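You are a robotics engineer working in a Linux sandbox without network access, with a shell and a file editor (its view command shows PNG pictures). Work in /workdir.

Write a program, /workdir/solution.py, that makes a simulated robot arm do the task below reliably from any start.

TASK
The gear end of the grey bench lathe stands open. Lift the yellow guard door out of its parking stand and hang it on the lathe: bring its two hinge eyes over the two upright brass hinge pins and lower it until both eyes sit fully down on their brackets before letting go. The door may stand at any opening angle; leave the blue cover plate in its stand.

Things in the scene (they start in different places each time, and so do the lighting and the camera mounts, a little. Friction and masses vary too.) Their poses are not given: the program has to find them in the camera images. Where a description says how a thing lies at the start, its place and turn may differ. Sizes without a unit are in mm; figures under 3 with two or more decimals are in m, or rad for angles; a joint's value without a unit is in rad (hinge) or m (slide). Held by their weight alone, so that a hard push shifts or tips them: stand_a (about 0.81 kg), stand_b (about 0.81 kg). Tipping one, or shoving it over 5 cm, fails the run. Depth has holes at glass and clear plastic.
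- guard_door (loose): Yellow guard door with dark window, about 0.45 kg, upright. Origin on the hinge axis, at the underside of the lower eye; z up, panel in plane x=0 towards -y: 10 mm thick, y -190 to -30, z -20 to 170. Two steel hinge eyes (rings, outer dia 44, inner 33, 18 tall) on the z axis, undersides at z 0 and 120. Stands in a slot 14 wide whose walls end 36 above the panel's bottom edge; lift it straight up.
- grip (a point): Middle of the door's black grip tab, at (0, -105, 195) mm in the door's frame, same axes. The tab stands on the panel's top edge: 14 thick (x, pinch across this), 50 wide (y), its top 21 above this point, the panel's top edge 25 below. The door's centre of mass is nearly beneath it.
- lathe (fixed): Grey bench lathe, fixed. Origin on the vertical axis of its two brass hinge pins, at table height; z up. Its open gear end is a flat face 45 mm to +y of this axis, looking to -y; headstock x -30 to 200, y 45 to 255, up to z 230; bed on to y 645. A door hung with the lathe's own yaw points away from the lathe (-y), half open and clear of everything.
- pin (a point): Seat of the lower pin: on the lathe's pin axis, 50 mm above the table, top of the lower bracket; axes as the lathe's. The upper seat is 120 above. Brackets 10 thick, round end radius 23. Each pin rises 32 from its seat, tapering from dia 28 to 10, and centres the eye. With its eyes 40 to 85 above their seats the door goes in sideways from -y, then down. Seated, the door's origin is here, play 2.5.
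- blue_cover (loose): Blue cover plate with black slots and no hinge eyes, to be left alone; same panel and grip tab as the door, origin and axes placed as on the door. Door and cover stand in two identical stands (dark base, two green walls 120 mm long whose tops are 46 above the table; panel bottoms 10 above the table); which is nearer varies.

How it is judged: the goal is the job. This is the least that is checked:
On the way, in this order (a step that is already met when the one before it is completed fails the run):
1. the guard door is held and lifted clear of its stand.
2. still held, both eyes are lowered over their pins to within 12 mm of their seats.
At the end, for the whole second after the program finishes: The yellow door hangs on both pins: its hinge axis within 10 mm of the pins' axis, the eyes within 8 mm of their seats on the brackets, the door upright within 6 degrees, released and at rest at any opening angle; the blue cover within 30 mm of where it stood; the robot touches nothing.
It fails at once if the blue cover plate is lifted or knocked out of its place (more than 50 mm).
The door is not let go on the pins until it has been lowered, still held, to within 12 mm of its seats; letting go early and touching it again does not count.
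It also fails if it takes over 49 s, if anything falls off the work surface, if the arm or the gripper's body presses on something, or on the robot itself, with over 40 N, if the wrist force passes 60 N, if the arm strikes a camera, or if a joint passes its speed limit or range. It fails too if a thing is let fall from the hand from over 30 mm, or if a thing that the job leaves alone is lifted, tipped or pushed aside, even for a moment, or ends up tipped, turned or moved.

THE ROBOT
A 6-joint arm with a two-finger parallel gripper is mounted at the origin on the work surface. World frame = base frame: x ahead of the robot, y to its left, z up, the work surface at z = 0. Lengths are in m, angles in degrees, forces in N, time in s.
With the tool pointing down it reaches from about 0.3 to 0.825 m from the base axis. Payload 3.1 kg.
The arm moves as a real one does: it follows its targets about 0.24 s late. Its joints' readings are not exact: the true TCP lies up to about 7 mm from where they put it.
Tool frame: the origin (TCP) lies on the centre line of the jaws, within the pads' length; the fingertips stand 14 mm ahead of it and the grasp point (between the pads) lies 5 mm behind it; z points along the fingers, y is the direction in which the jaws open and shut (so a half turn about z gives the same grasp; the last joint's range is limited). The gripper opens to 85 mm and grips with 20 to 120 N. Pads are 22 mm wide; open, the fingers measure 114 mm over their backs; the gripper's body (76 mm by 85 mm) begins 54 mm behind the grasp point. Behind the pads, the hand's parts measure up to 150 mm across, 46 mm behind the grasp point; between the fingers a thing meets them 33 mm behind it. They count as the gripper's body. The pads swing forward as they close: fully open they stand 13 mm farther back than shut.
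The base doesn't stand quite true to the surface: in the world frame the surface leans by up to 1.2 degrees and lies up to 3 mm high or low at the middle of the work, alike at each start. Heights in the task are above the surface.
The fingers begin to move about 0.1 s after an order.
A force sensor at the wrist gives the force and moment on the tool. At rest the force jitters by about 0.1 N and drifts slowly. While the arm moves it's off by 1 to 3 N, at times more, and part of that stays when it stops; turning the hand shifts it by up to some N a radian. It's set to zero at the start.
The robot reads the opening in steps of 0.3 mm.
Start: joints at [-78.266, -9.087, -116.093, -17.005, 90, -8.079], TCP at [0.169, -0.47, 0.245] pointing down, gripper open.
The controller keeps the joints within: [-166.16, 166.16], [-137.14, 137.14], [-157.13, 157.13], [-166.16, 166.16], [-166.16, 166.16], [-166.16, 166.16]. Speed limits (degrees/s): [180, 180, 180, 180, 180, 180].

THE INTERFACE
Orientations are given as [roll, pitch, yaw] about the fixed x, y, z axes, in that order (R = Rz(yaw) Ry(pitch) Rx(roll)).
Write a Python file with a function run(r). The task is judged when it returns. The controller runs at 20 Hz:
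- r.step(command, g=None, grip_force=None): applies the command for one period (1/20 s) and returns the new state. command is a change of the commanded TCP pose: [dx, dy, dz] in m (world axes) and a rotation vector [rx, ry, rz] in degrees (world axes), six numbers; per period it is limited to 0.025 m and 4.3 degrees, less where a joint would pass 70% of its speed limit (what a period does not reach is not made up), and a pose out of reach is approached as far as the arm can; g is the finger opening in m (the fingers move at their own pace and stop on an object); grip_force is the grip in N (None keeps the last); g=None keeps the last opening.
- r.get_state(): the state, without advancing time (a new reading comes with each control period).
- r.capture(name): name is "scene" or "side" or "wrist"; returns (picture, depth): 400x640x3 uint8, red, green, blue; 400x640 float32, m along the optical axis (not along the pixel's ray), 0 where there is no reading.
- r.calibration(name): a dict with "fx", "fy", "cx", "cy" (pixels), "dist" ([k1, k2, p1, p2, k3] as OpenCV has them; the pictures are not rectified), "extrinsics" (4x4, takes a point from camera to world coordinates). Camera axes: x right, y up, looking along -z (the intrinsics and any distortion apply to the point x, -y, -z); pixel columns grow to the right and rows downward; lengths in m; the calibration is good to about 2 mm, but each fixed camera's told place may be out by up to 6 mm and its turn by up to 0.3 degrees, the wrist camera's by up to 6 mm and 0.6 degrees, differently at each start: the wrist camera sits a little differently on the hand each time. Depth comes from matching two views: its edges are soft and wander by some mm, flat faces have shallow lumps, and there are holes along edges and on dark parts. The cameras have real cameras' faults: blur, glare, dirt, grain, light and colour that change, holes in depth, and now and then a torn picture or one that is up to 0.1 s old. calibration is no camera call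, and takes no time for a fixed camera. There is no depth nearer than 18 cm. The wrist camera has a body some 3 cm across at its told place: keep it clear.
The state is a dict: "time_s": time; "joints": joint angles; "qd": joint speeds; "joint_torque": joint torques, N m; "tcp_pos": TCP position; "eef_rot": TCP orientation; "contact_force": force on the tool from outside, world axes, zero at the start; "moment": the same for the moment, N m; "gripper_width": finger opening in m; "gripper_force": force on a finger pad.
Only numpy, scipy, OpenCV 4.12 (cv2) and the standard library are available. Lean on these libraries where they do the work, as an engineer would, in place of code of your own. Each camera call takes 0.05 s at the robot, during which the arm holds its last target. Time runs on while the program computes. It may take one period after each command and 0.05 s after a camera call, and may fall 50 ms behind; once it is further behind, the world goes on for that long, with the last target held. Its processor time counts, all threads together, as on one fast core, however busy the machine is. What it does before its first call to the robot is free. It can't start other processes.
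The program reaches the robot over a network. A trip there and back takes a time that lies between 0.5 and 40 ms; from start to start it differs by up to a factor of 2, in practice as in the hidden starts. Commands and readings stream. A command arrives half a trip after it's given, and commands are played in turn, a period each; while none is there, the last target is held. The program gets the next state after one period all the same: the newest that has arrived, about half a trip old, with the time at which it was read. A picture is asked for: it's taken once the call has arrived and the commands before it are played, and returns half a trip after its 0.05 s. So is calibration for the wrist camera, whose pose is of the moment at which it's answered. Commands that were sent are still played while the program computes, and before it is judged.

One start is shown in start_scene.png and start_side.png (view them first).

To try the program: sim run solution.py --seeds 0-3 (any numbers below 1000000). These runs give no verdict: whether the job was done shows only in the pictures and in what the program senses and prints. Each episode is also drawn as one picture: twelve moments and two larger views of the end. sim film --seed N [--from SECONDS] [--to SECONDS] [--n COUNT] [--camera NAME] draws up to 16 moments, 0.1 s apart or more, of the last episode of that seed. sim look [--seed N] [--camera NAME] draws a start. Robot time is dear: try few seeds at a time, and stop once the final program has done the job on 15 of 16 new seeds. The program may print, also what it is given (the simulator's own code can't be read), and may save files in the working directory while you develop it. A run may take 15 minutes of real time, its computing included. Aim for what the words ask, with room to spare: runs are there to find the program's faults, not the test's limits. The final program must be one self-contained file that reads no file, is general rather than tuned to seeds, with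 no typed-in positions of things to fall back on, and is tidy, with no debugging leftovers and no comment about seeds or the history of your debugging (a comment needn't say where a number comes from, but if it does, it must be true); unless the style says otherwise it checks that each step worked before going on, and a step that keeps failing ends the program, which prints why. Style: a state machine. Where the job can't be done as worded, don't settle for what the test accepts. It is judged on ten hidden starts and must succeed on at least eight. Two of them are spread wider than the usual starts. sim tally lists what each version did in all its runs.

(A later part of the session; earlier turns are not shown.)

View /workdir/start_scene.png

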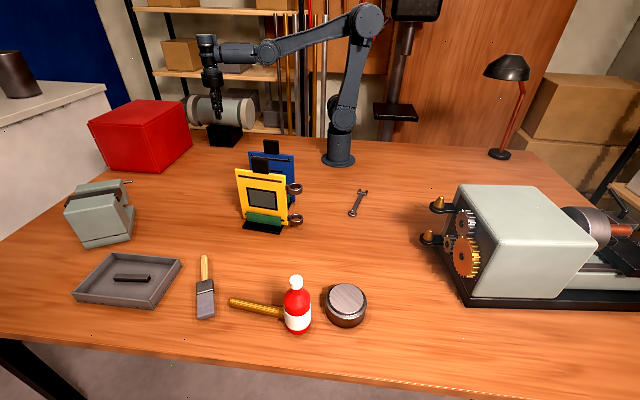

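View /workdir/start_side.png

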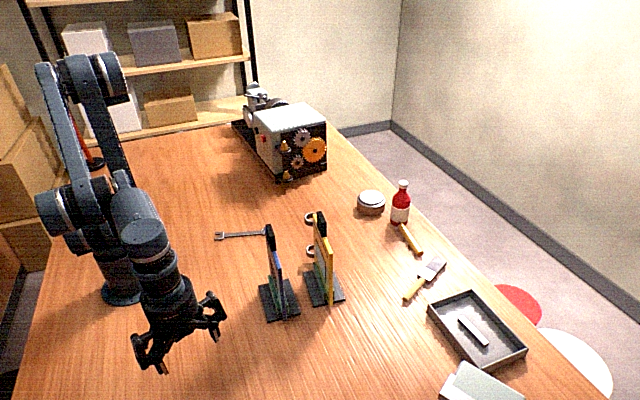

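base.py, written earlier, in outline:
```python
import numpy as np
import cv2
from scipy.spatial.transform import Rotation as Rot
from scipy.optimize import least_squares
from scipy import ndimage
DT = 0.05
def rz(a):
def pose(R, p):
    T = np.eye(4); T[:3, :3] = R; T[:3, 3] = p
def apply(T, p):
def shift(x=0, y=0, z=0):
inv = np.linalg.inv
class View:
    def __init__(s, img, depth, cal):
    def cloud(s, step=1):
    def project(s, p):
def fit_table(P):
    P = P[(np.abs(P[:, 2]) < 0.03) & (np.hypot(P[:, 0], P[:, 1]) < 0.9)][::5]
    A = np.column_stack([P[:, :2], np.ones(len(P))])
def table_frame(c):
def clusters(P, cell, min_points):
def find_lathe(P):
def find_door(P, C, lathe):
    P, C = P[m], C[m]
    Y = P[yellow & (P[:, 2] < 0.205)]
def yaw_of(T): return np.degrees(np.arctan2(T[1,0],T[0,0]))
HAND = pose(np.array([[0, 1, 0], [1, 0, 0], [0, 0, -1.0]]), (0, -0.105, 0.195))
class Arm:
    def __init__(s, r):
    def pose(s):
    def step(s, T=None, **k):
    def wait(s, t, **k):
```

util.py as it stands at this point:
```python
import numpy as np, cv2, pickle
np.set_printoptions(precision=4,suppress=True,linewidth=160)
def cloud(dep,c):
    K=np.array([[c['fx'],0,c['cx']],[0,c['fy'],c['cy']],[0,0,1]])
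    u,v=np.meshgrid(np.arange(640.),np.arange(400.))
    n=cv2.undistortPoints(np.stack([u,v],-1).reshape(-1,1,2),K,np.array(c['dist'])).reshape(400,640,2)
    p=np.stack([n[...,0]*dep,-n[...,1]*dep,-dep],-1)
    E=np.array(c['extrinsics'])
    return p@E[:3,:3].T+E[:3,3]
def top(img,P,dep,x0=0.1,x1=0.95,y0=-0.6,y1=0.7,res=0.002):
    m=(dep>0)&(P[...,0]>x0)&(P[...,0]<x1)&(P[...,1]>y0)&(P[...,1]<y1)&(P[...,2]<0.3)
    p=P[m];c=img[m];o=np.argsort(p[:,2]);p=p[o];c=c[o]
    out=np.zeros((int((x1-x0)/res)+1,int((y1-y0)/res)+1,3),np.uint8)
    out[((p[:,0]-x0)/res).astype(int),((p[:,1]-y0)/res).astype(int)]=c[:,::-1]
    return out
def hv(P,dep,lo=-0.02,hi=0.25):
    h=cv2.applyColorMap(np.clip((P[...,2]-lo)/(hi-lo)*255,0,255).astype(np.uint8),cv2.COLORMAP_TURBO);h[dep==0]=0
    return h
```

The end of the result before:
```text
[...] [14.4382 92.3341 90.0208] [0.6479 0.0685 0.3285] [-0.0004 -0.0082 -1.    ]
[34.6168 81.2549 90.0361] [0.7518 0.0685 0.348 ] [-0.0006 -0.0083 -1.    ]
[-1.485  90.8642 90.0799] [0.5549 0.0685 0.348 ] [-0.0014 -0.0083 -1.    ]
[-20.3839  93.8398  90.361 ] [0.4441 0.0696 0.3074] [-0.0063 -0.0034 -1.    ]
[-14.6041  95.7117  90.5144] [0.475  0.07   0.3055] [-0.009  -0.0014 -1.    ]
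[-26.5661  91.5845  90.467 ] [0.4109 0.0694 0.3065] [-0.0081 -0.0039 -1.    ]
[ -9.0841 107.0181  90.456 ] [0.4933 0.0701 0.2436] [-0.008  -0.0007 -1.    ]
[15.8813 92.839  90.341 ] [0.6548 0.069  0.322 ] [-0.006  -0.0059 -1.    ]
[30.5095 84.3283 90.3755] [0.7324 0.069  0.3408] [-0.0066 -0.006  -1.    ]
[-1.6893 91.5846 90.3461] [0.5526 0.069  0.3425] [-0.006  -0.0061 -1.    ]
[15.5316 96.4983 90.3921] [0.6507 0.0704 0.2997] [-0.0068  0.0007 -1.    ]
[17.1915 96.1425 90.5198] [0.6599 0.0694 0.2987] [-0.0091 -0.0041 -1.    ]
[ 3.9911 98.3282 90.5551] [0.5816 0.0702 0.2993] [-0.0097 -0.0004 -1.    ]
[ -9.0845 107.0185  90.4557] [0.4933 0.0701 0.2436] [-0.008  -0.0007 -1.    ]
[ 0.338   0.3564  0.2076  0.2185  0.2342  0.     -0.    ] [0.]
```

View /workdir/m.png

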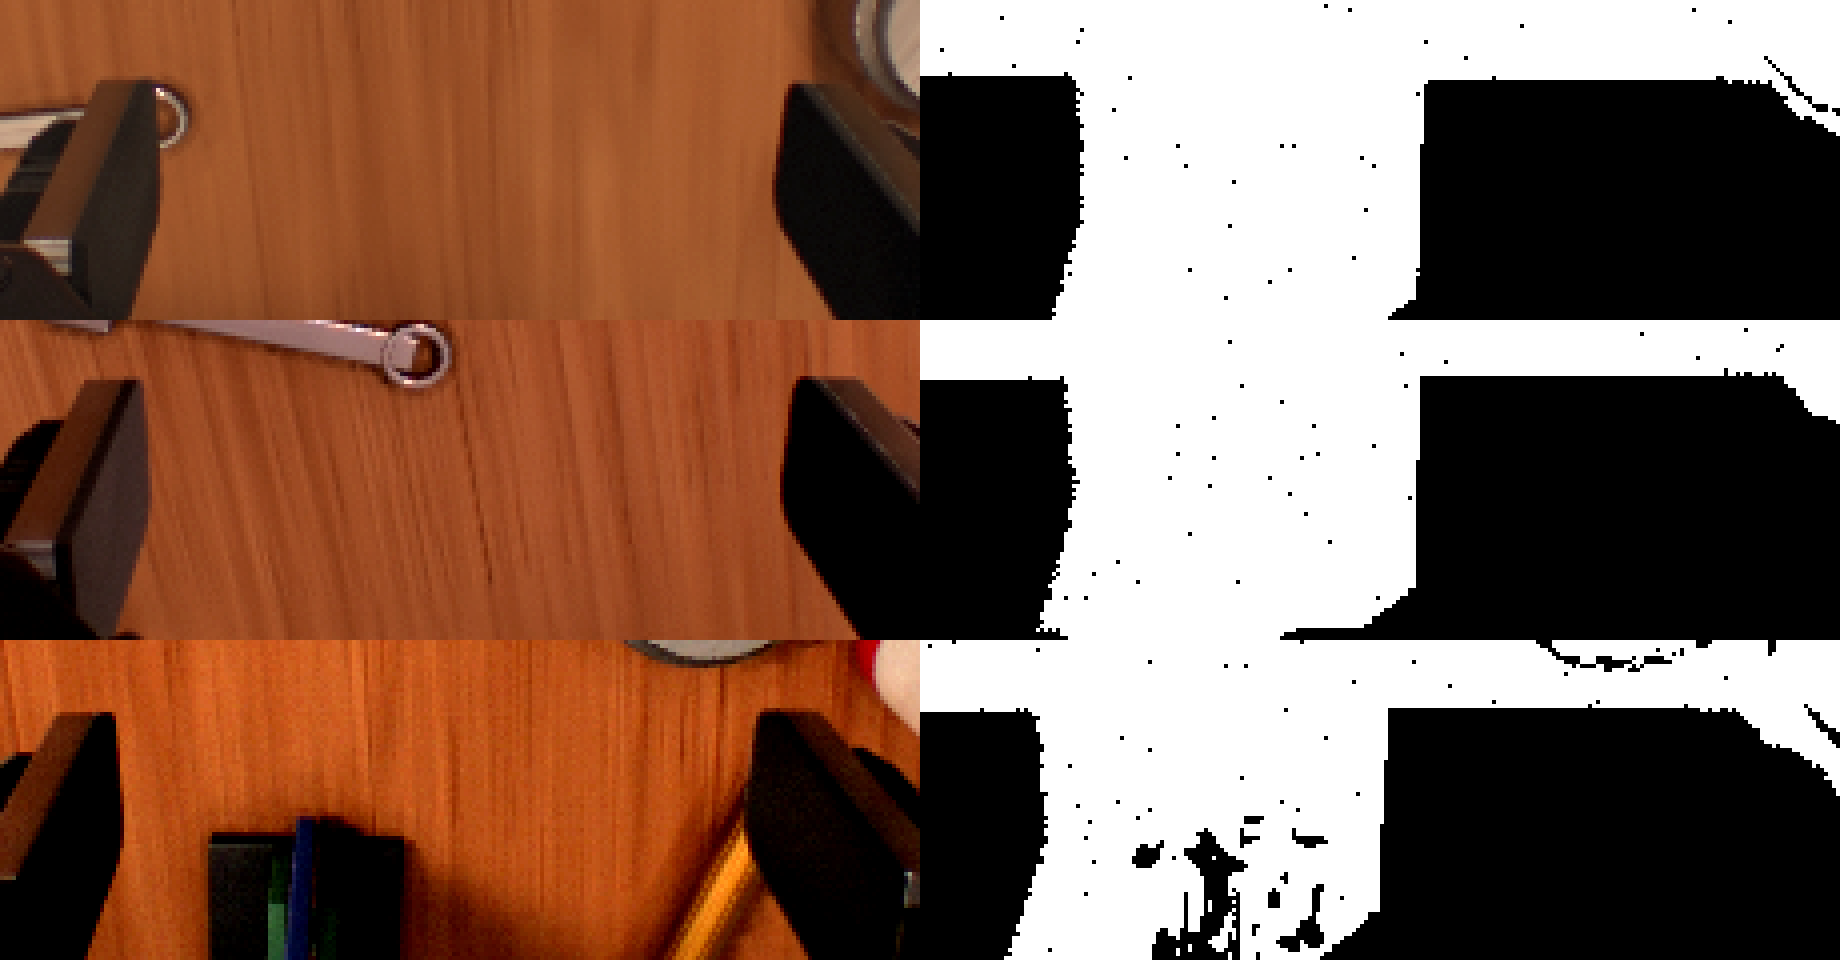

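```bash
cd /workdir; cat > fine.py <<'E'
from base import *
def level(view, guess):
    P,_=view.cloud(2)
    TF=table_frame(fit_table(P))
    q=inv(TF)@guess
    return TF, TF@pose(rz(np.arctan2(q[1,0],q[0,0])),(q[0,3],q[1,3],0))
def fit_door(view, guess):
    TF,G=level(view,guess); G=G@shift(z=0.03)
    q=apply(inv(G),view.cloud()[0])
    q=q[(np.abs(q[:,0])<0.06)&(q[:,1]>-0.24)&(q[:,1]<0.07)&(q[:,2]>0.1)]
    edge=q[(q[:,2]>0.160)&(np.abs(q[:,0])<0.03)&(q[:,1]<0)]
    ring=q[(np.abs(q[:,2]-0.135)<0.010)&(q[:,1]>-0.045)]
    gx,gy=np.meshgrid(*[np.arange(-0.03,0.031,0.002)]*2)
    cs=np.column_stack([gx.ravel(),gy.ravel()])
    votes=(np.abs(np.linalg.norm(ring[None,:,:2]-cs[:,None],axis=2)-0.01925)<0.003).sum(1)
    c=cs[votes.argmax()]
    ring=ring[np.abs(np.linalg.norm(ring[:,:2]-c,axis=1)-0.01925)<0.006]
    # one sample per 2mm cell
    def thin(p): 
        _,i=np.unique(np.round(p[:,:2]/0.001),axis=0,return_index=True); return p[i]
    c=least_squares(lambda c:np.linalg.norm(ring[:,:2]-c,axis=1)-0.01925,c,loss='soft_l1',f_scale=0.003).x
    k=np.polyfit(edge[:,1],edge[:,0],1)
    tab=edge[edge[:,2]>0.208]; top=edge[np.abs(edge[:,2]-0.17)<0.008]
    print('ring',c*1e3,len(ring),'z',np.median(ring[:,2]),'line',np.degrees(k[0]),np.polyval(k,[0,-0.105])*1e3,'tab',np.median(tab,0),np.percentile(tab[:,1],(2,98)),'top',np.median(top[:,2]),np.percentile(top[:,1],(.5,99.5)))
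    return G@shift(*c),q
def fit_pin(view,guess):
    TF,G=level(view,guess)
    q=apply(inv(G),view.cloud()[0])
    q=q[(np.abs(q[:,0])<0.05)&(q[:,1]>-0.06)&(q[:,1]<0.035)&(q[:,2]>0.155)&(q[:,2]<0.212)]
    def h(r): return np.clip((0.014-r)/0.009,0,1)*0.032+0.170
    gx,gy=np.meshgrid(*[np.arange(-0.03,0.031,0.003)]*2)
    cs=np.column_stack([gx.ravel(),gy.ravel()])
    r=np.linalg.norm(q[None,::2,:2]-cs[:,None],axis=2)
    votes=((np.abs(h(r)-q[::2,2])<0.006)&(r<0.023)).sum(1)
    c=cs[votes.argmax()]
    p=q[np.linalg.norm(q[:,:2]-c,axis=1)<0.021]
    rr=np.arange(0,0.04,0.0005);prof=ndimage.gaussian_filter1d(h(rr),4)
    def res(x):
        r=np.linalg.norm(p[:,:2]-x[:2],axis=1); return np.interp(r,rr,prof)+x[2]-p[:,2]
    s=least_squares(res,[*c,0],loss='soft_l1',f_scale=0.002)
    # silhouette
    d=q[:,:2]-s.x[:2];a=np.degrees(np.arctan2(d[:,0],-d[:,1]));r=np.hypot(*d.T)
    print('pin',s.x*1e3,len(p),np.std(s.fun),[round(1e3*r[(abs(a-b)<10)].max(initial=0),1) for b in range(-90,91,30)])
    return G@shift(*s.x),q
if __name__=='__main__':
    import pickle
    from util import *
    rows=[]
    for k in range(3):
        d=pickle.load(open('d1_%d.pkl'%k,'rb'));row=[]
        for x in ('d0','d1','d2','l1','l2'):
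            v=View(*d[x][0],d[x][1])
            T,q=(fit_door(v,d['D']) if x[0]=='d' else fit_pin(v,d['L']));print('  ',k,x,T[:3,3])
            a=np.linspace(0,6.283,24)
            circ=lambda r,z:np.column_stack([r*np.cos(a),r*np.sin(a),z+0*a])
            pts=np.vstack([circ(.022,.138),circ(.0165,.138),circ(.022,.018)] if x[0]=='d' else [circ(.023,.17),circ(.014,.17),circ(.005,.202),circ(.023,.05)])
            uv=v.project(apply(T,pts));o=(uv[:24].mean(0)-45).astype(int)
            im=v.img[o[1]:o[1]+90,o[0]:o[0]+90,::-1].astype(float);im=np.clip(im*150/np.percentile(im,80),0,255).astype(np.uint8)
            im=cv2.resize(im,None,fx=4,fy=4,interpolation=cv2.INTER_CUBIC)
            for p in (uv-o+.5)*4: cv2.circle(im,tuple(p.astype(int)),1,(0,255,0),-1)
            row.append(im)
        rows.append(np.hstack(row))
    cv2.imwrite('m.png',np.vstack(rows))
E
python3 fine.py | sed 's/np.float64//g'
```

View /workdir/m.png

```text
ring [ -9.1621 -15.9927] 628 z 0.13686512444846183 line -2.000376182972589 [-9.8516 -6.1857] tab [-0.0059 -0.1152  0.2154] [-0.1427 -0.0958] top 0.1697020556819328 [-0.2039 -0.0463]
   0 d0 [ 0.407  -0.2604  0.0281]
ring [ -7.051  -15.1044] 619 z 0.13663793476775393 line -5.250079526283764 [-11.3152  -1.6939] tab [-0.0036 -0.108   0.215 ] [-0.1235 -0.0943] top 0.16953892384353011 [-0.1468 -0.0454]
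   0 d1 [ 0.4091 -0.2614  0.0284]
ring [-10.4996 -15.8261] 696 z 0.13497074519271254 line 0.37740176608898196 [-8.5188 -9.2105] tab [-0.0079 -0.1078  0.2151] [-0.124  -0.0957] top 0.16917396660454154 [-0.1469 -0.0464]
   0 d2 [ 0.4063 -0.2592  0.0282]
pin [-2.8601 -6.713   0.5606] 1462 0.0015851692542647974 [(22.9), (23.0), (23.3), (22.1), (22.2), (23.0), (22.4)]
   0 l1 [ 0.5835  0.3319 -0.0109]
pin [-3.2048 -7.0703  0.5826] 1604 0.0022215252227665155 [(23.5), (23.7), (23.8), (21.9), (24.3), (24.9), (26.5)]
   0 l2 [ 0.5831  0.3316 -0.0106]
ring [-12.7937  -5.6639] 611 z 0.13750565640368564 line -0.7474574673191053 [-12.5703 -11.2005] tab [-0.011  -0.1085  0.2164] [-0.1332 -0.0848] top 0.1702357497153178 [-0.1961 -0.0356]
   1 d0 [ 0.6291 -0.1879  0.0253]
ring [-10.9007  -5.0648] 636 z 0.13732477498319043 line -3.0676988486086114 [-12.9128  -7.291 ] tab [-0.0092 -0.1039  0.2163] [-0.1217 -0.0853] top 0.16997923167148096 [-0.1465 -0.0352]
   1 d1 [ 0.6311 -0.1884  0.0263]
ring [-13.9837  -4.7578] 690 z 0.13558045172798638 line 0.86652122888451 [-12.6987 -14.2867] tab [-0.0137 -0.1016  0.2158] [-0.1211 -0.0848] top 0.16962776404467383 [-0.1451 -0.0354]
   1 d2 [ 0.6286 -0.1865  0.0246]
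pin [-11.3383   2.5442   1.4294] 1552 0.0016324008589024448 [(23.0), (23.0), (22.8), (21.2), (21.8), (22.0), (23.0)]
   1 l1 [ 0.4411  0.299  -0.0065]
pin [-11.6554   2.7995   1.1849] 1469 0.002151180728582234 [(23.7), (23.8), (23.8), (21.9), (23.5), (25.7), (26.1)]
   1 l2 [ 0.4408  0.2993 -0.0076]
ring [-11.2314 -11.9905] 596 z 0.13649008480890917 line -1.1786389668531492 [-11.227  -9.067] tab [-0.009  -0.1124  0.2149] [-0.1393 -0.0908] top 0.16915140003096538 [-0.1975 -0.0417]
   2 d0 [ 0.5359 -0.2807  0.029 ]
ring [ -9.9418 -13.5345] 615 z 0.13638713186165385 line -3.9367563573033193 [-12.835   -5.6205] tab [-0.0063 -0.1096  0.2149] [-0.124  -0.0926] top 0.16908019344866915 [-0.1483 -0.0438]
   2 d1 [ 0.537  -0.2824  0.0298]
ring [-12.8214 -10.5112] 708 z 0.13468133691163003 line 1.8350507126793605 [ -9.8812 -13.2441] tab [-0.0124 -0.1015  0.2144] [-0.1218 -0.0897] top 0.16849716116553815 [-0.1455 -0.0418]
   2 d2 [ 0.5344 -0.2791  0.0284]
pin [-14.5385   1.0628   0.0475] 1654 0.0019224234943622596 [(23.1), (22.7), (22.8), (22.5), (20.8), (20.4), (22.8)]
   2 l1 [ 0.6376  0.217  -0.0091]
pin [-15.6048   3.6811   0.2273] 1627 0.0022087544529373416 [(23.0), (23.3), (22.4), (21.4), (22.6), (26.3), (25.7)]
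   2 l2 [ 0.6367  0.2196 -0.0087]
```

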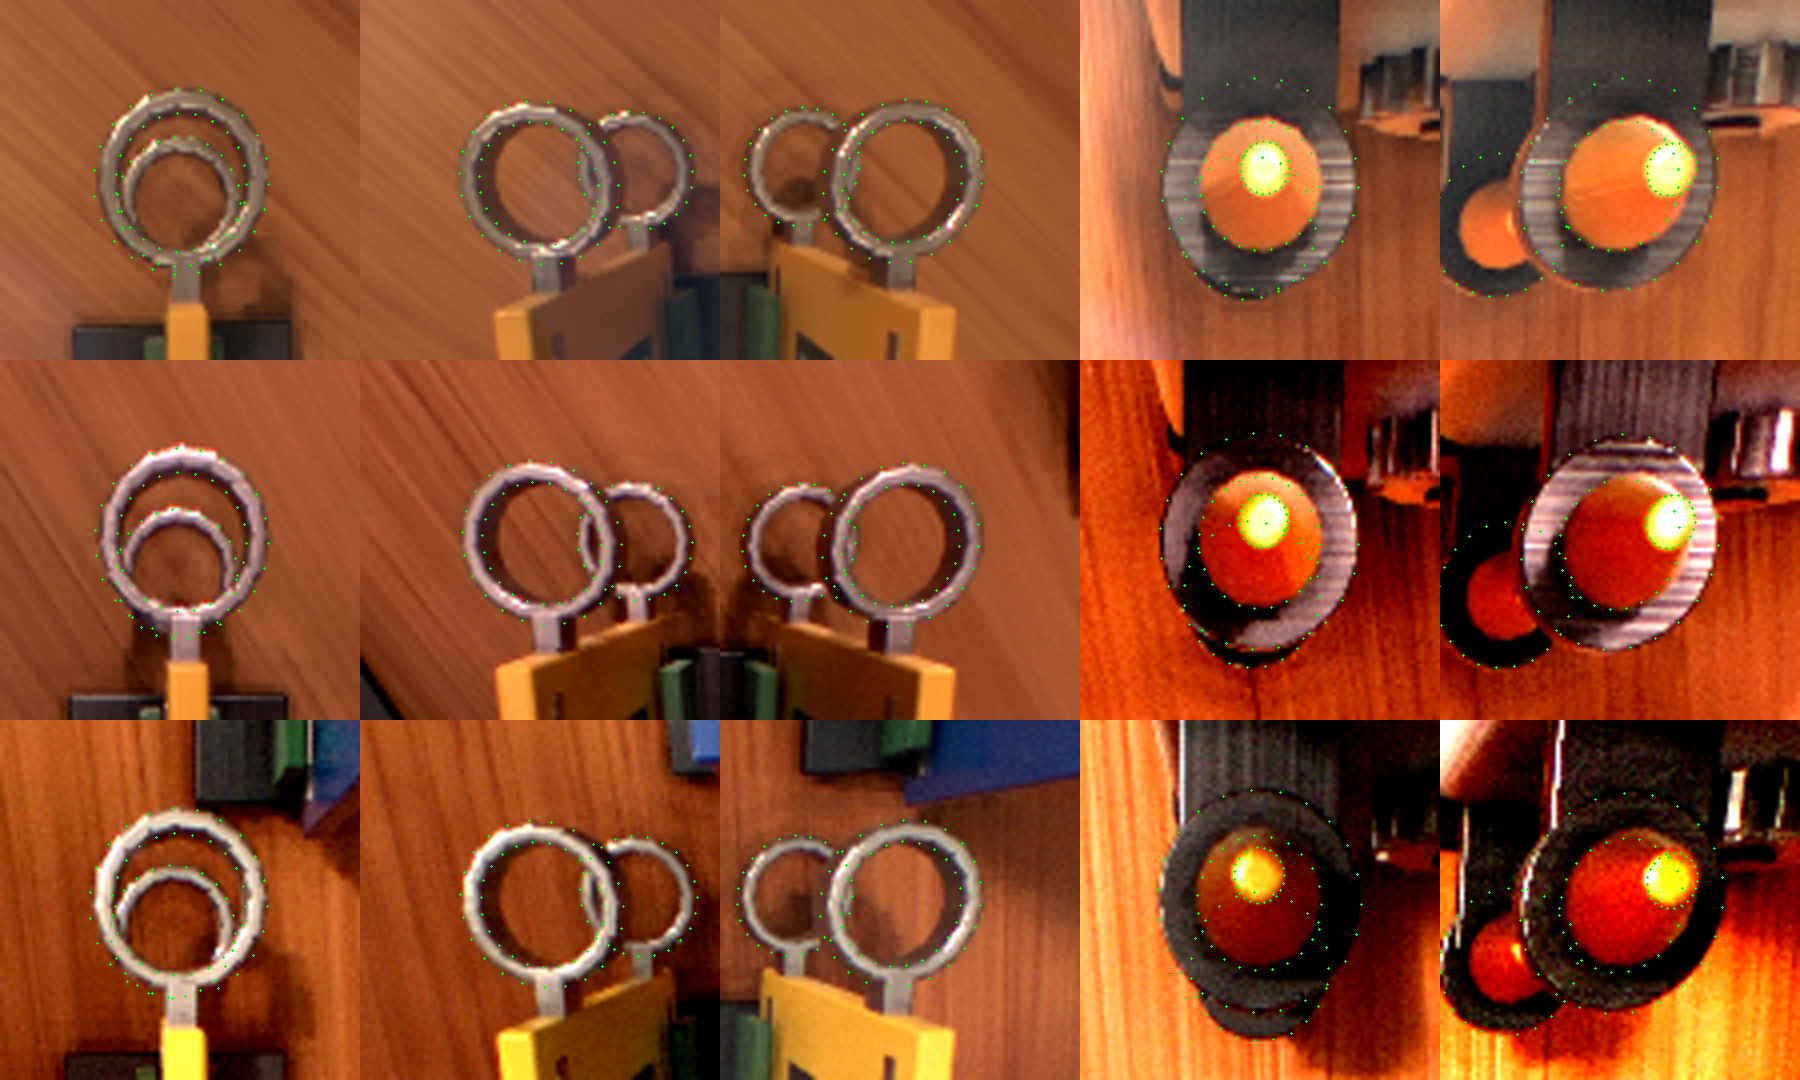

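```bash
cd /workdir; cat > solution.py <<'E'
"""Hang the yellow guard door on the lathe's two hinge pins.

The fixed cameras give rough poses and an obstacle map. The wrist camera then
measures the upper pin and the upper eye from like viewpoints, so that its
mounting error largely cancels, and the wrist force guides the seating.
Poses are 4x4 matrices in the world frame; lengths in m, angles in rad.
"""
import itertools

import cv2
import numpy as np
from numpy.linalg import inv, norm
from scipy import ndimage
from scipy.optimize import least_squares
from scipy.spatial import cKDTree
from scipy.spatial.transform import Rotation

DT = 0.05
TIME_LIMIT = 47.0
MAX_TRIES = 3

# Door, in its own frame.
PARKED_HEIGHT = 0.030
PANEL_Y, PANEL_BOTTOM, PANEL_TOP = (-0.190, -0.030), -0.020, 0.170
EYE_TOP, EYE_OUTER, EYE_MIDDLE = 0.138, 0.022, 0.01925
GRIP = (0.0, -0.105, 0.192)
TAB_THICKNESS = 0.014

# Lathe, in its own frame.
LOWER_SEAT, UPPER_SEAT = 0.050, 0.170
PIN_HEIGHT, PIN_BASE, PIN_TIP, BRACKET_RADIUS = 0.032, 0.014, 0.005, 0.023
HEAD_TOP, HEAD_CENTRE = 0.230, (0.085, 0.150)
ENTRY_HEIGHT, ENTRY_STANDOFF = 0.060, 0.065

# Arm with the tool pointing down, fitted to joint and TCP readings.
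ARM_SIDE_OFFSET, ARM_WRIST_LINK, ARM_WRIST_DROP, ARM_REACH = 0.0694, 0.2076, 0.016, 0.675
LAST_JOINT_LIMIT = np.radians(158)

JAWS_READY, GRIP_FORCE = 0.055, 70.0
LIFT_HEIGHT = 0.060
VIEW_DISTANCE = 0.280


class StepFailed(Exception):
    """A step's check did not pass; `resume` names the state to go back to."""

    def __init__(self, why, resume=None):
        super().__init__(why)
        self.resume = resume


# ---------------------------------------------------------------- geometry

def pose(rotation, position):
    T = np.eye(4)
    T[:3, :3], T[:3, 3] = rotation, position
    return T


def shift(x=0.0, y=0.0, z=0.0):
    return pose(np.eye(3), (x, y, z))


def turn(angle):
    return pose(Rotation.from_rotvec((0, 0, angle)).as_matrix(), 0)


def apply(T, points):
    return np.asarray(points) @ T[:3, :3].T + T[:3, 3]


def yaw(T):
    return np.arctan2(T[1, 0], T[0, 0])


def wrap(angle):
    return (angle + np.pi) % (2 * np.pi) - np.pi


def first_joint(T):
    x, y = T[:2, 3]
    return np.arctan2(y, x) - np.arcsin(min(1.0, ARM_SIDE_OFFSET / np.hypot(x, y)))


def last_joint(T):
    return wrap(first_joint(T) - yaw(T))


def reachable(T):
    radius = norm(T[:2, 3])
    if radius < 0.31:
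        return False
    out = np.sqrt(radius ** 2 - ARM_SIDE_OFFSET ** 2) - ARM_WRIST_LINK
    return np.hypot(out, T[2, 3] - ARM_WRIST_DROP) < ARM_REACH and abs(last_joint(T)) < LAST_JOINT_LIMIT


def hand_turn(A, B):
    """Change of yaw from tool pose A to B, the way round that the last joint allows."""
    return (first_joint(B) - last_joint(B)) - (first_joint(A) - last_joint(A))


def line(A, B, shares):
    """Tool poses at the given shares of the straight way from A to B."""
    angle = hand_turn(A, B)
    tilt = Rotation.from_matrix((turn(angle) @ A)[:3, :3].T @ B[:3, :3]).as_rotvec()
    spin = Rotation.from_rotvec(np.outer(shares, (0, 0, angle))).as_matrix()
    lean = Rotation.from_rotvec(np.outer(shares, tilt)).as_matrix()
    return [pose(R, A[:3, 3] + s * (B[:3, 3] - A[:3, 3]))
            for s, R in zip(shares, spin @ A[:3, :3] @ lean)]


def hand_on_door(facing):
    """Tool pose in the door's frame; facing=1 puts the wrist camera on the hinge side."""
    return pose([[0, facing, 0], [facing, 0, 0], [0, 0, -1]], GRIP)


# -------------------------------------------------------------- perception

class View:
    """The median of three captures from a camera at rest."""

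    def __init__(self, robot, name):
        def median(a, b, c):
            return np.maximum(np.minimum(a, b), np.minimum(np.maximum(a, b), c))

        pictures, depths = zip(*[robot.capture(name) for _ in range(3)])
        self.picture, self.depth = median(*pictures), median(*depths)
        cal = robot.calibration(name)
        self.K = np.array([[cal["fx"], 0, cal["cx"]], [0, cal["fy"], cal["cy"]], [0, 0, 1.0]])
        self.pose = np.array(cal["extrinsics"], float) @ np.diag([1.0, -1, -1, 1])
        v, u = np.nonzero(self.depth > 0)
        if len(v) < 5000:
            raise StepFailed(f"the {name} camera gives too little depth")
        pixels = np.column_stack([u, v]).astype(np.float32)[:, None]
        rays = cv2.undistortPoints(pixels, self.K, np.array(cal["dist"], float))[:, 0]
        z = self.depth[v, u]
        self.points = apply(self.pose, np.column_stack([rays * z[:, None], z]))
        self.colours = self.picture[v, u]
        self.table = fit_table(self.points)

    def levelled(self, guess):
        """`guess` set upright on the table as this view sees it."""
        local = inv(self.table) @ guess
        return self.table @ shift(*local[:2, 3]) @ turn(yaw(local))


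def fit_table(points):
    """A frame on the work surface, z along its normal."""
    p = points[::7]
    p = p[(np.abs(p[:, 2]) < 0.035) & (norm(p[:, :2], axis=1) < 0.9)]
    A = np.column_stack([p[:, :2], np.ones(len(p))])
    keep = np.ones(len(p), bool)
    for tolerance in (0.012, 0.006, 0.004, 0.004):
        if keep.sum() < 300:
            raise StepFailed("the table is not in view")
        a, b, c = plane = np.linalg.lstsq(A[keep], p[keep, 2], rcond=None)[0]
        keep = np.abs(A @ plane - p[:, 2]) < tolerance
    return pose(Rotation.from_rotvec((b, -a, 0)).as_matrix(), (0, 0, c))


def within(points, x, y, z=(-np.inf, np.inf)):
    low, high = np.transpose([x, y, z])
    return ((points > low) & (points < high)).all(axis=1)


def find_lathe(points):
    """Rough lathe pose: match the headstock's top, then see where pins and bed lie."""
    cell, half = 0.005, 1.1
    top = points[within(points, (-half, half), (-half, half), (HEAD_TOP - 0.009, HEAD_TOP + 0.009))]
    grid = np.zeros((round(2 * half / cell) + 1,) * 2, np.float32)
    column, row = ((top[:, :2] + half) / cell).astype(int).T
    grid[row, column] = 1
    grid = cv2.morphologyEx(grid, cv2.MORPH_CLOSE, np.ones((3, 3), np.uint8))
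    filled = cv2.blur(grid, (41, 41))
    best, best_score = None, 0
    for _ in range(3):
        _, share, _, spot = cv2.minMaxLoc(filled)
        if share < 0.35:
            break
        cv2.circle(filled, spot, 50, 0, -1)
        fits = []
        for degrees in range(0, 180, 2):
            M = cv2.getRotationMatrix2D(spot, degrees, 1.0)
            M[:, 2] += 45 - np.array(spot)
            patch = cv2.warpAffine(grid, M, (91, 91))
            inside, with_rim = (cv2.boxFilter(patch, -1, size, normalize=False) for size in ((45, 41), (53, 49)))
            _, match, _, at = cv2.minMaxLoc(2 * inside - with_rim)
            fits.append((match, degrees, (cv2.invertAffineTransform(M) @ (*at, 1) + 0.5) * cell - half))
        _, degrees, centre = max(fits, key=lambda fit: fit[0])
        for quarter in range(4):
            T = shift(*centre) @ turn(np.radians(degrees + 90 * quarter)) @ inv(shift(*HEAD_CENTRE))
            q = apply(inv(T), points)
            score = 1 + within(q, (-0.015, 0.185), (0.3, 0.6)).sum()
            for seat in (LOWER_SEAT, UPPER_SEAT):
                score *= within(q, (-0.028, 0.028), (-0.028, 0.02), (seat - 0.02, seat + 0.04)).sum()
            if score > best_score:
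                best, best_score = T, score
    if best is None:
        raise StepFailed("the lathe was not found")
    return best


def find_doors(points, colours, lathe):
    """Rough poses of upright yellow panels, the likeliest first."""
    radius = norm(points[:, :2], axis=1)
    free = ~within(apply(inv(lathe), points), (-0.08, 0.26), (-0.05, 0.7))
    keep = free & (radius > 0.25) & (radius < 0.9) & (points[:, 2] > 0.06) & (points[:, 2] < 0.205)
    points = points[keep]
    r, g, b = colours[keep].T.astype(float)
    yellow = points[(g - b > 0.25 * r) & (g > 0.55 * r) & (g < 1.2 * r) & (r > 15)]
    cells = tuple(((yellow[:, :2] + 0.9) / 0.015).astype(int).T)
    counts = np.zeros((121, 121), int)
    np.add.at(counts, cells, 1)
    labels = ndimage.label(counts >= 3, np.ones((3, 3)))[0][cells]
    found = []
    for label in np.unique(labels[labels > 0]):
        panel = yellow[labels == label]
        if len(panel) < 40 or np.ptp(panel[:, 2]) < 0.06:
            continue
        fit = cv2.fitLine(panel[:, :2].astype(np.float32), cv2.DIST_HUBER, 0.004, 0.001, 0.001).ravel()
        along, origin = fit[:2].astype(float), fit[2:].astype(float)
        low, high = np.percentile((panel[:, :2] - origin) @ along, (1, 99))
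        if not 0.08 < high - low < 0.25:
            continue
        middle = origin + along * (low + high) / 2
        for dx, dy in (along, -along):
            T = shift(*middle, PARKED_HEIGHT) @ turn(np.arctan2(-dx, dy)) @ shift(y=-np.mean(PANEL_Y))
            eye = within(apply(inv(T), points), (-0.026, 0.026), (-0.015, 0.035), (0.11, 0.15)).sum()
            found.append((len(panel) * (eye + 5), T))
    if not found:
        raise StepFailed("the yellow door was not found")
    return [T for _, T in sorted(found, key=lambda item: -item[0])]


def best_centre(points, fits, span):
    """The spot within `span` of the origin for which most points pass fits(distance)."""
    steps = np.arange(-span, span + 1e-6, 0.003)
    centres = np.array(list(itertools.product(steps, steps)))
    distance = np.hypot(centres[:, :1] - points[:, 0], centres[:, 1:] - points[:, 1])
    return centres[fits(distance).sum(axis=1).argmax()]


def measure_pins(view, guess):
    """Pose of the lower seat, from the upper pin's cone and its bracket seen from above."""
    frame = view.levelled(guess)
    q = apply(inv(frame), view.points)
    q = q[within(q, (-0.06, 0.06), (-0.06, 0.05), (UPPER_SEAT - 0.015, UPPER_SEAT + 0.042))]
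    if len(q) < 300:
        raise StepFailed("the upper pin is not in view")
    radii = np.arange(0, 0.04, 0.0005)
    profile = ndimage.gaussian_filter1d(np.interp(radii, (PIN_TIP, PIN_BASE), (PIN_HEIGHT, 0)), 4) + UPPER_SEAT
    few = q[::len(q) // 800 + 1]

    def on_pin(distance):
        close = np.abs(np.interp(distance, radii, profile) - few[:, 2]) < 0.006
        return close * ((distance < BRACKET_RADIUS) + 2.0 * (distance < PIN_BASE))

    x = np.append(best_centre(few, on_pin, 0.036), 0)
    for _ in range(2):
        p = q[norm(q[:, :2] - x[:2], axis=1) < BRACKET_RADIUS - 0.002]
        if len(p) < 200:
            raise StepFailed("too little depth on the upper pin")
        fit = least_squares(lambda c: np.interp(norm(p[:, :2] - c[:2], axis=1), radii, profile) + c[2] - p[:, 2],
                            x, loss="soft_l1", f_scale=0.002)
        x = fit.x
    tip = (p[:, 2] - x[2] > UPPER_SEAT + PIN_HEIGHT / 3).sum()
    if np.median(np.abs(fit.fun)) > 0.003 or abs(x[2]) > 0.008 or tip < 20:
        raise StepFailed("the upper pin does not fit its shape")
    return frame @ shift(x[0], x[1], LOWER_SEAT + x[2])


def measure_door(view, guess, height):
    """Pose of a door `height` above the table, from its upper eye and top edge seen from above."""
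    frame = view.levelled(guess) @ shift(z=height)
    q = apply(inv(frame), view.points)
    eye = q[within(q, (-0.06, 0.06), (-0.07, 0.07), (EYE_TOP - 0.013, EYE_TOP + 0.007))]
    if len(eye) < 120:
        raise StepFailed("no hinge eye is in view")
    centre = best_centre(eye[::len(eye) // 600 + 1], lambda d: np.abs(d - EYE_MIDDLE) < 0.003, 0.045)
    eye = eye[np.abs(norm(eye[:, :2] - centre, axis=1) - EYE_MIDDLE) < 0.006, :2]
    sectors = np.unique(np.floor(np.arctan2(*(eye - centre).T) / (np.pi / 6)))
    if len(eye) < 100 or len(sectors) < 8:
        raise StepFailed("the hinge eye is not seen as a ring")
    centre = least_squares(lambda c: norm(eye - c, axis=1) - EYE_MIDDLE, centre, loss="soft_l1", f_scale=0.003).x

    edge = q[within(q, (-0.2, 0.2), (-0.26, 0.05), (PANEL_TOP - 0.012, PANEL_TOP + 0.06))] - (*centre, 0)

    def on_edge(angle, half_width):
        return within(apply(turn(-angle), edge), (-half_width, half_width), PANEL_Y)

    angle = max(np.radians(np.arange(-30, 31)), key=lambda a: on_edge(a, 0.007).sum())
    for _ in range(2):
        top = edge[on_edge(angle, 0.013)]
        if len(top) < 200:
            raise StepFailed("the door's top edge is not in view")
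        angle = np.arctan2(top[:, 0].mean(), -top[:, 1].mean())
    rim = top[top[:, 2] < PANEL_TOP + 0.012, 2]
    if len(rim) < 50:
        raise StepFailed("too little depth on the door's top edge")
    return frame @ shift(*centre, np.median(rim) - PANEL_TOP) @ turn(angle)


def jaw_centre(views, camera_in_tool, opening):
    """Where the wrist camera sees the open jaws' middle along tool y; None if it cannot tell.

    The pads are dark and stay put in the picture while the background changes.
    """
    K = views[0].K
    X, Y, Z = apply(inv(camera_in_tool), (0, 0, 0))
    u, v = np.rint(K[:2, :2] @ (X / Z, Y / Z) + K[:2, 2]).astype(int)
    gap = K[0, 0] * opening / Z
    red = np.max([view.picture[..., 0] / max(np.median(view.picture[..., 0]), 1) for view in views], axis=0)
    rise = np.gradient(ndimage.gaussian_filter1d(np.minimum(red[v - 8:v + 4], 0.8).mean(axis=0), 1.0))
    pairs = [(left, left + width) for left in range(round(u - gap / 2) - 20, round(u - gap / 2) + 21)
             for width in range(round(gap) - 9, round(gap) + 10)]
    left, right = max(pairs, key=lambda pair: rise[pair[0]] - rise[pair[1]])
    if min(rise[left], -rise[right]) < 0.04:
        return None
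    depth = K[0, 0] * opening / (right - left)
    return apply(camera_in_tool, depth * inv(K) @ ((left + right) / 2, v, 1))[1]


# ---------------------------------------------------------------- planning

def obstacle_map(points, door, lathe, tcp):
    """Occupied spots other than the door with its stand, the hinge brackets and the hand."""
    cell = 0.015
    own = within(apply(inv(door), points), (-0.05, 0.05), (-0.23, 0.06))
    own |= within(apply(inv(lathe), points), (-0.045, 0.045), (-0.05, 0.03))
    own |= within(points - tcp, (-0.12, 0.12), (-0.12, 0.12), (-0.04, 1))
    points = points[~own & within(points, (0, 1), (-0.7, 0.7), (0.02, 1))]
    cells, counts = np.unique(np.rint(points / cell).astype(int), axis=0, return_counts=True)
    return cells[counts >= 6] * cell


def clearance(door, obstacles):
    """Distance from the door to the nearest obstacle, each taken as solid down to the table."""
    x, y, z = apply(inv(door), obstacles).T
    gaps = np.maximum([np.abs(x) - EYE_OUTER / 2, np.maximum(y - EYE_OUTER, PANEL_Y[0] - y), PANEL_BOTTOM - z], 0)
    return norm(gaps, axis=0).min(initial=1.0)


def entry_pose(seat):
    """The door beside the pins, ready to go in sideways."""
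    return seat @ shift(0, -ENTRY_STANDOFF, ENTRY_HEIGHT)


def choose_opening(seat, hand, obstacles):
    """The least turn about the pins that leaves the door room to go in."""
    def merit(angle):
        entry = entry_pose(seat @ turn(angle))
        return reachable(entry @ hand), min(clearance(entry, obstacles), 0.045) - 0.01 * abs(angle)

    return max(np.radians([0, 10, -10, 20, -20, 30, -30]), key=merit)


def plan_carry(start, end, hand, obstacles):
    """Tool waypoints from `start` to `end` that keep the held door clear of everything."""
    def via(T, height, inward):
        xy = T[:2, 3] * (1 - inward / norm(T[:2, 3]))
        return pose(T[:3, :3], (*xy, max(T[2, 3], end[2, 3] + height)))

    near = cKDTree(obstacles[:, :2]).query_ball_point(np.linspace(start[:2, 3], end[:2, 3], 6), 0.3)
    obstacles = obstacles[np.unique(np.concatenate(near)).astype(int)]
    best, best_room = None, 0.012
    for height, first, second in [(0, 0, 0), (0.19, 0, 0), (0.19, 0.06, 0), (0.19, 0.06, 0.06), (0.19, 0.12, 0.06),
                                  (0, 0.12, 0), (0, -0.12, 0), (0.19, 0.18, 0.12), (0, 0.12, 0.12)]:
        route = [start, via(start, height, first), via(end, height, second), end]
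        way = [T for A, B in zip(route, route[1:]) for T in line(A, B, np.linspace(0, 1, 16))]
        if not all(map(reachable, way)):
            continue
        room = [clearance(T @ inv(hand), obstacles) for T in way]
        if min(room) >= min(0.04, room[0] - 0.002, room[-1] - 0.002) and min(room) > 0.012:
            return route[1:]
        if min(room) > best_room:
            best, best_room = route[1:], min(room)
    if best is None:
        raise StepFailed("there is no clear way to carry the door")
    return best


# ------------------------------------------------------------------ motion

class Arm:
    """Keeps track of the commanded pose and moves it smoothly."""

    def __init__(self, robot):
        self.robot = robot
        self.state = robot.get_state()
        self.target = self.pose
        self.zero = np.zeros(3)

    @property
    def pose(self):
        rotation = Rotation.from_euler("xyz", self.state["eef_rot"], degrees=True)
        return pose(rotation.as_matrix(), self.state["tcp_pos"])

    @property
    def force(self):
        return np.array(self.state["contact_force"]) - self.zero

    @property
    def width(self):
        return self.state["gripper_width"]

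    def step(self, target=None, **gripper):
        target = self.target if target is None else target
        rotation = Rotation.from_matrix(target[:3, :3] @ self.target[:3, :3].T).as_rotvec(degrees=True)
        self.state = self.robot.step(np.append(target[:3, 3] - self.target[:3, 3], rotation), **gripper)
        self.target = target

    def mean_force(self, periods=4):
        readings = []
        for _ in range(periods):
            self.step()
            readings.append(self.force)
        return np.mean(readings, axis=0)

    def tare(self):
        self.zero = self.zero + self.mean_force()

    def move(self, goal, speed=0.35, guard=25.0):
        """Go straight to `goal`; back off and fail if the force changes by more than `guard`."""
        start, before = self.target, self.force
        distance, angle = norm(goal[:3, 3] - start[:3, 3]), abs(hand_turn(start, goal))
        duration = max(1.5 * distance / speed, 1.5 * angle / np.radians(70), np.sqrt(6 * distance / 1.5), 0.15)
        u = np.linspace(0, 1, int(np.ceil(duration / DT)) + 1)[1:]
        way = line(start, goal, u * u * (3 - 2 * u))
        for i, T in enumerate(way):
            self.step(T)
            if norm(self.force - before) > guard:
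                for back in way[max(i - 14, 0):i:2][::-1]:
                    self.step(back)
                self.settle()
                raise StepFailed("the hand met something on its way")

    def settle(self):
        for period in range(30):
            self.step()
            if period >= 5 and np.abs(self.state["qd"]).max() < 0.5:
                return

    def arrive(self, goal, **how):
        """Move to `goal`, come to rest and take out the remaining error."""
        self.move(goal, **how)
        self.settle()
        error = norm(self.pose[:3, 3] - goal[:3, 3])
        if error > 0.02:
            self.target = self.pose
            raise StepFailed("the arm did not reach its goal")
        if error > 0.001:
            self.target = self.pose
            self.move(goal, **how)
            self.settle()

    def jaws(self, opening):
        """Order a finger opening and wait until the fingers have stopped."""
        widths = []
        while len(widths) < 8 or (np.ptp(widths[-4:]) > 0.0005 and len(widths) < 50):
            self.step(g=opening, grip_force=GRIP_FORCE)
            widths.append(self.width)


# ----------------------------------------------------------- state machine

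class Job:
    """Each state is a method that returns the name of the next or raises StepFailed."""

    def __init__(self, robot):
        self.robot, self.arm = robot, Arm(robot)
        self.camera_in_tool = inv(self.arm.pose) @ (
            np.array(robot.calibration("wrist")["extrinsics"], float) @ np.diag([1.0, -1, -1, 1]))
        self.open_views = []
        self.open_width = self.arm.width

    def run(self):
        state, failures = "survey", {}
        while state != "done":
            if self.arm.state["time_s"] > TIME_LIMIT:
                print(f"stopped before {state}: out of time")
                return
            try:
                state = getattr(self, state)()
            except StepFailed as failure:
                failures[state] = failures.get(state, 0) + 1
                print(f"{state} failed: {failure}")
                if failures[state] >= MAX_TRIES:
                    print(f"stopped: {state} keeps failing")
                    return
                state = failure.resume or state
        print(f"the door hangs on its pins after {self.arm.state['time_s']:.1f} s")

    def viewpoint(self, frame, height):
        """Tool pose with the wrist camera in the plane x=0 of `frame`, over the spot `height` up its axis."""
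        T = hand_on_door(self.facing)
        camera = (0, -0.030 if self.facing > 0 else -0.085, height + VIEW_DISTANCE)
        return frame @ shift(*(camera - (T @ self.camera_in_tool)[:3, 3])) @ T

    def look(self, frame, height, measure):
        """Measure `frame` from above, moving over it until the view is well centred."""
        for _ in range(3):
            self.arm.move(self.viewpoint(frame, height))
            self.arm.settle()
            view = View(self.robot, "wrist")
            if self.arm.width > self.open_width - 0.001:
                self.open_views.append(view)
            found = measure(view, frame)
            change, frame = inv(frame) @ found, found
            if norm(change[:2, 3]) < 0.007 and abs(yaw(change)) < np.radians(3):
                return frame
        raise StepFailed("the wrist camera's measurements do not agree")

    def check_grip(self):
        if abs(self.arm.width - TAB_THICKNESS) > 0.004:
            raise StepFailed(f"the tab is not between the pads (opening {self.arm.width * 1000:.0f} mm)")

    def survey(self):
        views = [View(self.robot, name) for name in ("scene", "side")]
        points = np.vstack([apply(inv(view.table), view.points) for view in views])
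        colours = np.vstack([view.colours for view in views])
        raised = within(points, (-1.1, 1.1), (-1.1, 1.1), (0.015, 0.3))
        self.points, self.table = points[raised], views[0].table
        self.lathe = find_lathe(self.points)
        self.doors = find_doors(self.points, colours[raised], self.lathe)
        self.parked_tcp = self.arm.pose[:3, 3]
        self.open_views.append(View(self.robot, "wrist"))
        return "choose_grip"

    def choose_grip(self):
        if not self.doors:
            raise StepFailed("no yellow panel with hinge eyes can be reached")
        door = self.doors.pop(0)
        self.door = self.table @ door
        facings = [f for f in (1, -1) if reachable(self.door @ hand_on_door(f))
                   and abs(last_joint(self.door @ hand_on_door(f))) < LAST_JOINT_LIMIT - np.radians(8)]
        if not facings:
            raise StepFailed("the door's tab is out of reach")
        self.facing = facings[0]
        self.obstacles = apply(self.table, obstacle_map(self.points, door, self.lathe, self.parked_tcp))
        seat = self.table @ self.lathe @ shift(z=LOWER_SEAT)
        self.seat = seat @ turn(choose_opening(seat, hand_on_door(self.facing), self.obstacles))
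        rise = self.viewpoint(self.door, EYE_TOP)[2, 3] - self.arm.target[2, 3]
        self.arm.move(shift(z=max(rise, 0)) @ self.arm.target)
        return "locate_pins"

    def locate_pins(self):
        self.seat = self.look(self.seat, UPPER_SEAT - LOWER_SEAT, measure_pins)
        return "locate_door"

    def locate_door(self):
        try:
            self.door = self.look(self.door, EYE_TOP, lambda view, T: measure_door(view, T, PARKED_HEIGHT))
        except StepFailed as failure:
            self.door_misses = getattr(self, "door_misses", 0) + 1
            raise StepFailed(str(failure), "choose_grip" if self.door_misses > 1 else None)
        return "grasp"

    def grasp(self):
        arm = self.arm
        # The pads centre the tab, so the camera's sideways error does not cancel by itself.
        offset = jaw_centre(self.open_views, self.camera_in_tool, self.open_width)
        print('offset', offset)
        self.hand = hand_on_door(self.facing) @ shift(y=offset or 0.0)
        try:
            arm.step(g=JAWS_READY)
            arm.move(self.door @ shift(z=0.050) @ self.hand)
            arm.arrive(self.door @ self.hand, speed=0.08, guard=10.0)
            arm.tare()
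            arm.jaws(0.0)
            self.check_grip()
        except StepFailed as failure:
            self.let_go()
            raise StepFailed(str(failure), "locate_door")
        print('grasp force', arm.force, arm.width)
        return "lift"

    def let_go(self):
        self.arm.jaws(JAWS_READY)
        self.arm.move(self.arm.target @ shift(z=-0.070), speed=0.15)

    def lift(self):
        arm = self.arm
        try:
            arm.move(self.door @ shift(z=LIFT_HEIGHT) @ self.hand, speed=0.08, guard=15.0)
            arm.settle()
            self.check_grip()
            weight = -arm.mean_force()[2]
            print('weight', weight)
            if not 1.5 < weight < 9.0:
                raise StepFailed(f"the hand carries {weight:.1f} N, which is not the door's weight")
        except StepFailed as failure:
            arm.move(self.door @ self.hand, speed=0.05, guard=20.0)
            arm.settle()
            self.let_go()
            raise StepFailed(str(failure), "locate_door")
        return "carry"

    def carry(self):
        route = plan_carry(self.arm.target, entry_pose(self.seat) @ self.hand, self.hand, self.obstacles)
        for waypoint in route[:-1]:
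            self.arm.move(waypoint, speed=0.3)
        self.arm.move(route[-1], speed=0.2)
        self.check_grip()
        return "go_in"

    def go_in(self):
        self.arm.arrive(self.seat @ shift(z=ENTRY_HEIGHT) @ self.hand, speed=0.08, guard=10.0)
        self.check_grip()
        return "lower"

    def lower(self):
        """Lower the eyes, giving way sideways to the pins, until the brackets take the weight."""
        arm, axes = self.arm, self.seat[:3, :3]
        View(self.robot, "wrist")
        arm.tare()
        bearing = 0
        for _ in range(round(9.0 / DT)):
            height = (inv(self.seat) @ arm.pose @ inv(self.hand))[2, 3]
            force = arm.force @ axes
            side = norm(force[:2])
            bearing = bearing + 1 if force[2] > 3.5 and side < 3.5 else 0
            if bearing >= 8 or norm(force) > 25 or height < -0.008:
                break
            pace = np.interp(height, (0.004, 0.014, 0.045), (0.004, 0.014, 0.025))
            down = max(pace * (1 - max(force[2] - 1.5, 0) / 4.0), -0.004)
            give = force[:2] * min(0.0008 * max(side - 1.5, 0), 0.006) / max(side, 1e-6)
            arm.step(shift(*axes @ (*give, -down) * DT) @ arm.target)
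        print('seated', height, force, (inv(self.seat) @ arm.pose @ inv(self.hand))[:2, 3])
        if bearing < 8 or abs(height) > 0.005:
            arm.move(arm.target @ shift(z=height - ENTRY_HEIGHT), speed=0.06)
            raise StepFailed(f"the eyes stopped {height * 1000:.0f} mm above their seats", "go_in")
        self.check_grip()
        return "release"

    def release(self):
        self.arm.jaws(JAWS_READY)
        if self.arm.width < JAWS_READY - 0.005:
            raise StepFailed("the fingers did not open")
        self.arm.move(self.arm.target @ shift(z=-0.060), speed=0.12, guard=12.0)
        return "inspect"

    def inspect(self):
        self.arm.step(g=self.open_width)
        self.arm.move(self.viewpoint(self.seat, EYE_TOP))
        self.arm.settle()
        door = inv(self.seat) @ measure_door(View(self.robot, "wrist"), self.seat, LOWER_SEAT)
        off_axis, height = norm(door[:2, 3]), door[2, 3]
        print(f"upper eye {off_axis * 1000:.1f} mm off the pin axis, door {height * 1000:.1f} mm above its seat")
        if off_axis > 0.010 or abs(height) > 0.008:
            raise StepFailed("the door does not sit on its pins")
        return "done"


def run(r):
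    Job(r).run()
E
cat > wrap.py <<'E'

import pickle as _pk, time as _t
_run=run
class _Rec:
    def __init__(s,r): s.r=r; s.log=[]; s.caps=[]; s.cals=[]; s.n=0; s.tag=''
    def step(s,c,**k):
        st=s.r.step(c,**k); s.log.append((s.tag,np.array(c),st)); return st
    def get_state(s): return s.r.get_state()
    def capture(s,n):
        x=s.r.capture(n); s.caps.append((s.tag,n,x)); return x
    def calibration(s,n):
        c=s.r.calibration(n); s.cals.append((s.tag,n,c,s.r.get_state())); return c
def run(r):
    np.set_printoptions(precision=4,suppress=True,linewidth=150)
    rec=_Rec(r); job=Job(rec); times=[]
    def hook(name):
        f=getattr(job,name)
        def g():
            rec.tag=name; times.append('%s@%.1f'%(name,job.arm.state['time_s'])); return f()
        setattr(job,name,g)
    for n in STATES_: 
        if hasattr(job,n): hook(n)
    try: job.run()
    finally:
        print(' '.join(times))
        v={k:x for k,x in vars(job).items() if isinstance(x,(np.ndarray,int,float))}
        name='logs/%d_%d.pkl'%(abs(job.door[0,3]*1000) if hasattr(job,'door') else 0,abs(job.seat[1,3]*1000) if hasattr(job,'seat') else 0)
        if hasattr(job,'door'): print(name,'door',job.door[:3,3],round(np.degrees(yaw(job.door))),'seat',job.seat[:3,3],round(np.degrees(yaw(job.seat))),'lathe yaw',round(np.degrees(yaw(job.lathe))),'facing',job.facing)
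        pk={}
        for t,c,s in rec.log:
            pk.setdefault(t,[]).append(s['contact_force'])
        print('dF',{t:round(float(norm(np.array(f)-f[0],axis=1).max()),1) for t,f in pk.items()})
        _pk.dump((rec.log,rec.caps,rec.cals,v),open(name,'wb'))
STATES_='survey choose_grip locate_pins locate_door grasp lift carry go_in lower release inspect back_out'.split()
E
mkdir -p logs
python3 - <<'E'
from solution import *
import pickle,time
np.set_printoptions(precision=4,suppress=True)
class R:
    def __init__(s,x): s.x=x
    def capture(s,n): return s.x[0]
    def calibration(s,n): return s.x[1]
for k in range(3):
    d=pickle.load(open('d1_%d.pkl'%k,'rb'));t=time.time()
    views=[View(R(d[n]),n) for n in ('scene','side')]
    points = np.vstack([apply(inv(view.table), view.points) for view in views]);colours = np.vstack([view.colours for view in views])
    m = within(points, (-1.1, 1.1), (-1.1, 1.1), (0.015, 0.3));P=points[m]
    L=find_lathe(P);Ds=find_doors(P,colours[m],L);print(time.time()-t,L[:2,3],[D[:2,3] for D in Ds])
    ob=obstacle_map(P,Ds[0],L,d['scene'][2]['tcp_pos']);seat=L@shift(z=.05);H=hand_on_door(1)
    a=choose_opening(seat,H,ob);print(len(ob),a,clearance(entry_pose(seat),ob),time.time()-t)
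    print([T[:3,3] for T in plan_carry(Ds[0]@shift(z=.06)@H,entry_pose(seat@turn(a))@H,H,ob)],time.time()-t)
    v0=View(R(d['d0']),'w');v1=View(R(d['l1']),'w')
    D=measure_door(v0,d['D'],.03);S=measure_pins(v1,d['L']);print(D[:3,3],np.degrees(yaw(D)),S[:3,3],time.time()-t)
    s=d['d0'][2];T=pose(Rotation.from_euler('xyz',s['eef_rot'],degrees=True).as_matrix(),s['tcp_pos'])
    print(jaw_centre([v0,v1],inv(T)@v0.pose,s['gripper_width']),jaw_centre([v0],inv(T)@v0.pose,s['gripper_width']),apply(inv(inv(T)@v0.pose),(0,0,0)))
E
```

```text
0.5892965793609619 [0.5869 0.3385] [array([ 0.4348, -0.2471]), array([ 0.2692, -0.392 ]), array([-0.0752, -0.6355]), array([-0.073 , -0.5832]), array([-0.7754,  0.4526]), array([-0.0918, -0.4162]), array([-0.7353,  0.2363]), array([ 0.6164, -0.1047]), array([-0.092 , -0.8024]), array([ 0.5992, -0.324 ])]
1514 0.0 0.07872364085974967 0.6552934646606445
[array([ 0.3558, -0.3163,  0.302 ]), array([0.575 , 0.1689, 0.302 ]), array([0.575 , 0.1689, 0.302 ])] 0.6637897491455078
[ 0.407  -0.2603  0.0278] -47.247024790959145 [0.5841 0.3327 0.0391] 0.9148006439208984
0.0013444990619833636 0.0013444990619833636 [0.0135 0.0338 0.1453]
0.41846346855163574 [0.4519 0.2946] [array([ 0.6433, -0.1904]), array([-0.7693,  0.3103]), array([ 0.5216, -0.3736]), array([-0.7642,  0.5302])]
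1693 0.0 0.08340148399029876 0.47462940216064453
[array([ 0.5852, -0.2778,  0.492 ]), array([0.4224, 0.1272, 0.492 ]), array([0.4224, 0.1272, 0.302 ])] 0.49004125595092773
[ 0.6291 -0.1879  0.0255] -32.45473116900633 [0.4422 0.2999 0.0435] 0.6701419353485107
0.0008017718445087127 0.0008017718445087127 [0.0135 0.0338 0.1453]
0.30042457580566406 [0.6521 0.2154] [array([ 0.5477, -0.2696]), array([ 0.525 , -0.4884])]
1769 0.0 0.05376676393984567 0.3729274272918701
[array([ 0.5369, -0.374 ,  0.492 ]), array([0.6462, 0.0455, 0.492 ]), array([0.6462, 0.0455, 0.302 ])] 0.3890414237976074
[ 0.5359 -0.2807  0.0281] -4.725315288374043 [0.6387 0.2181 0.0409] 0.555351734161377
-0.003654212925371573 -0.0033246044024766233 [0.0135 0.0338 0.1453]
```

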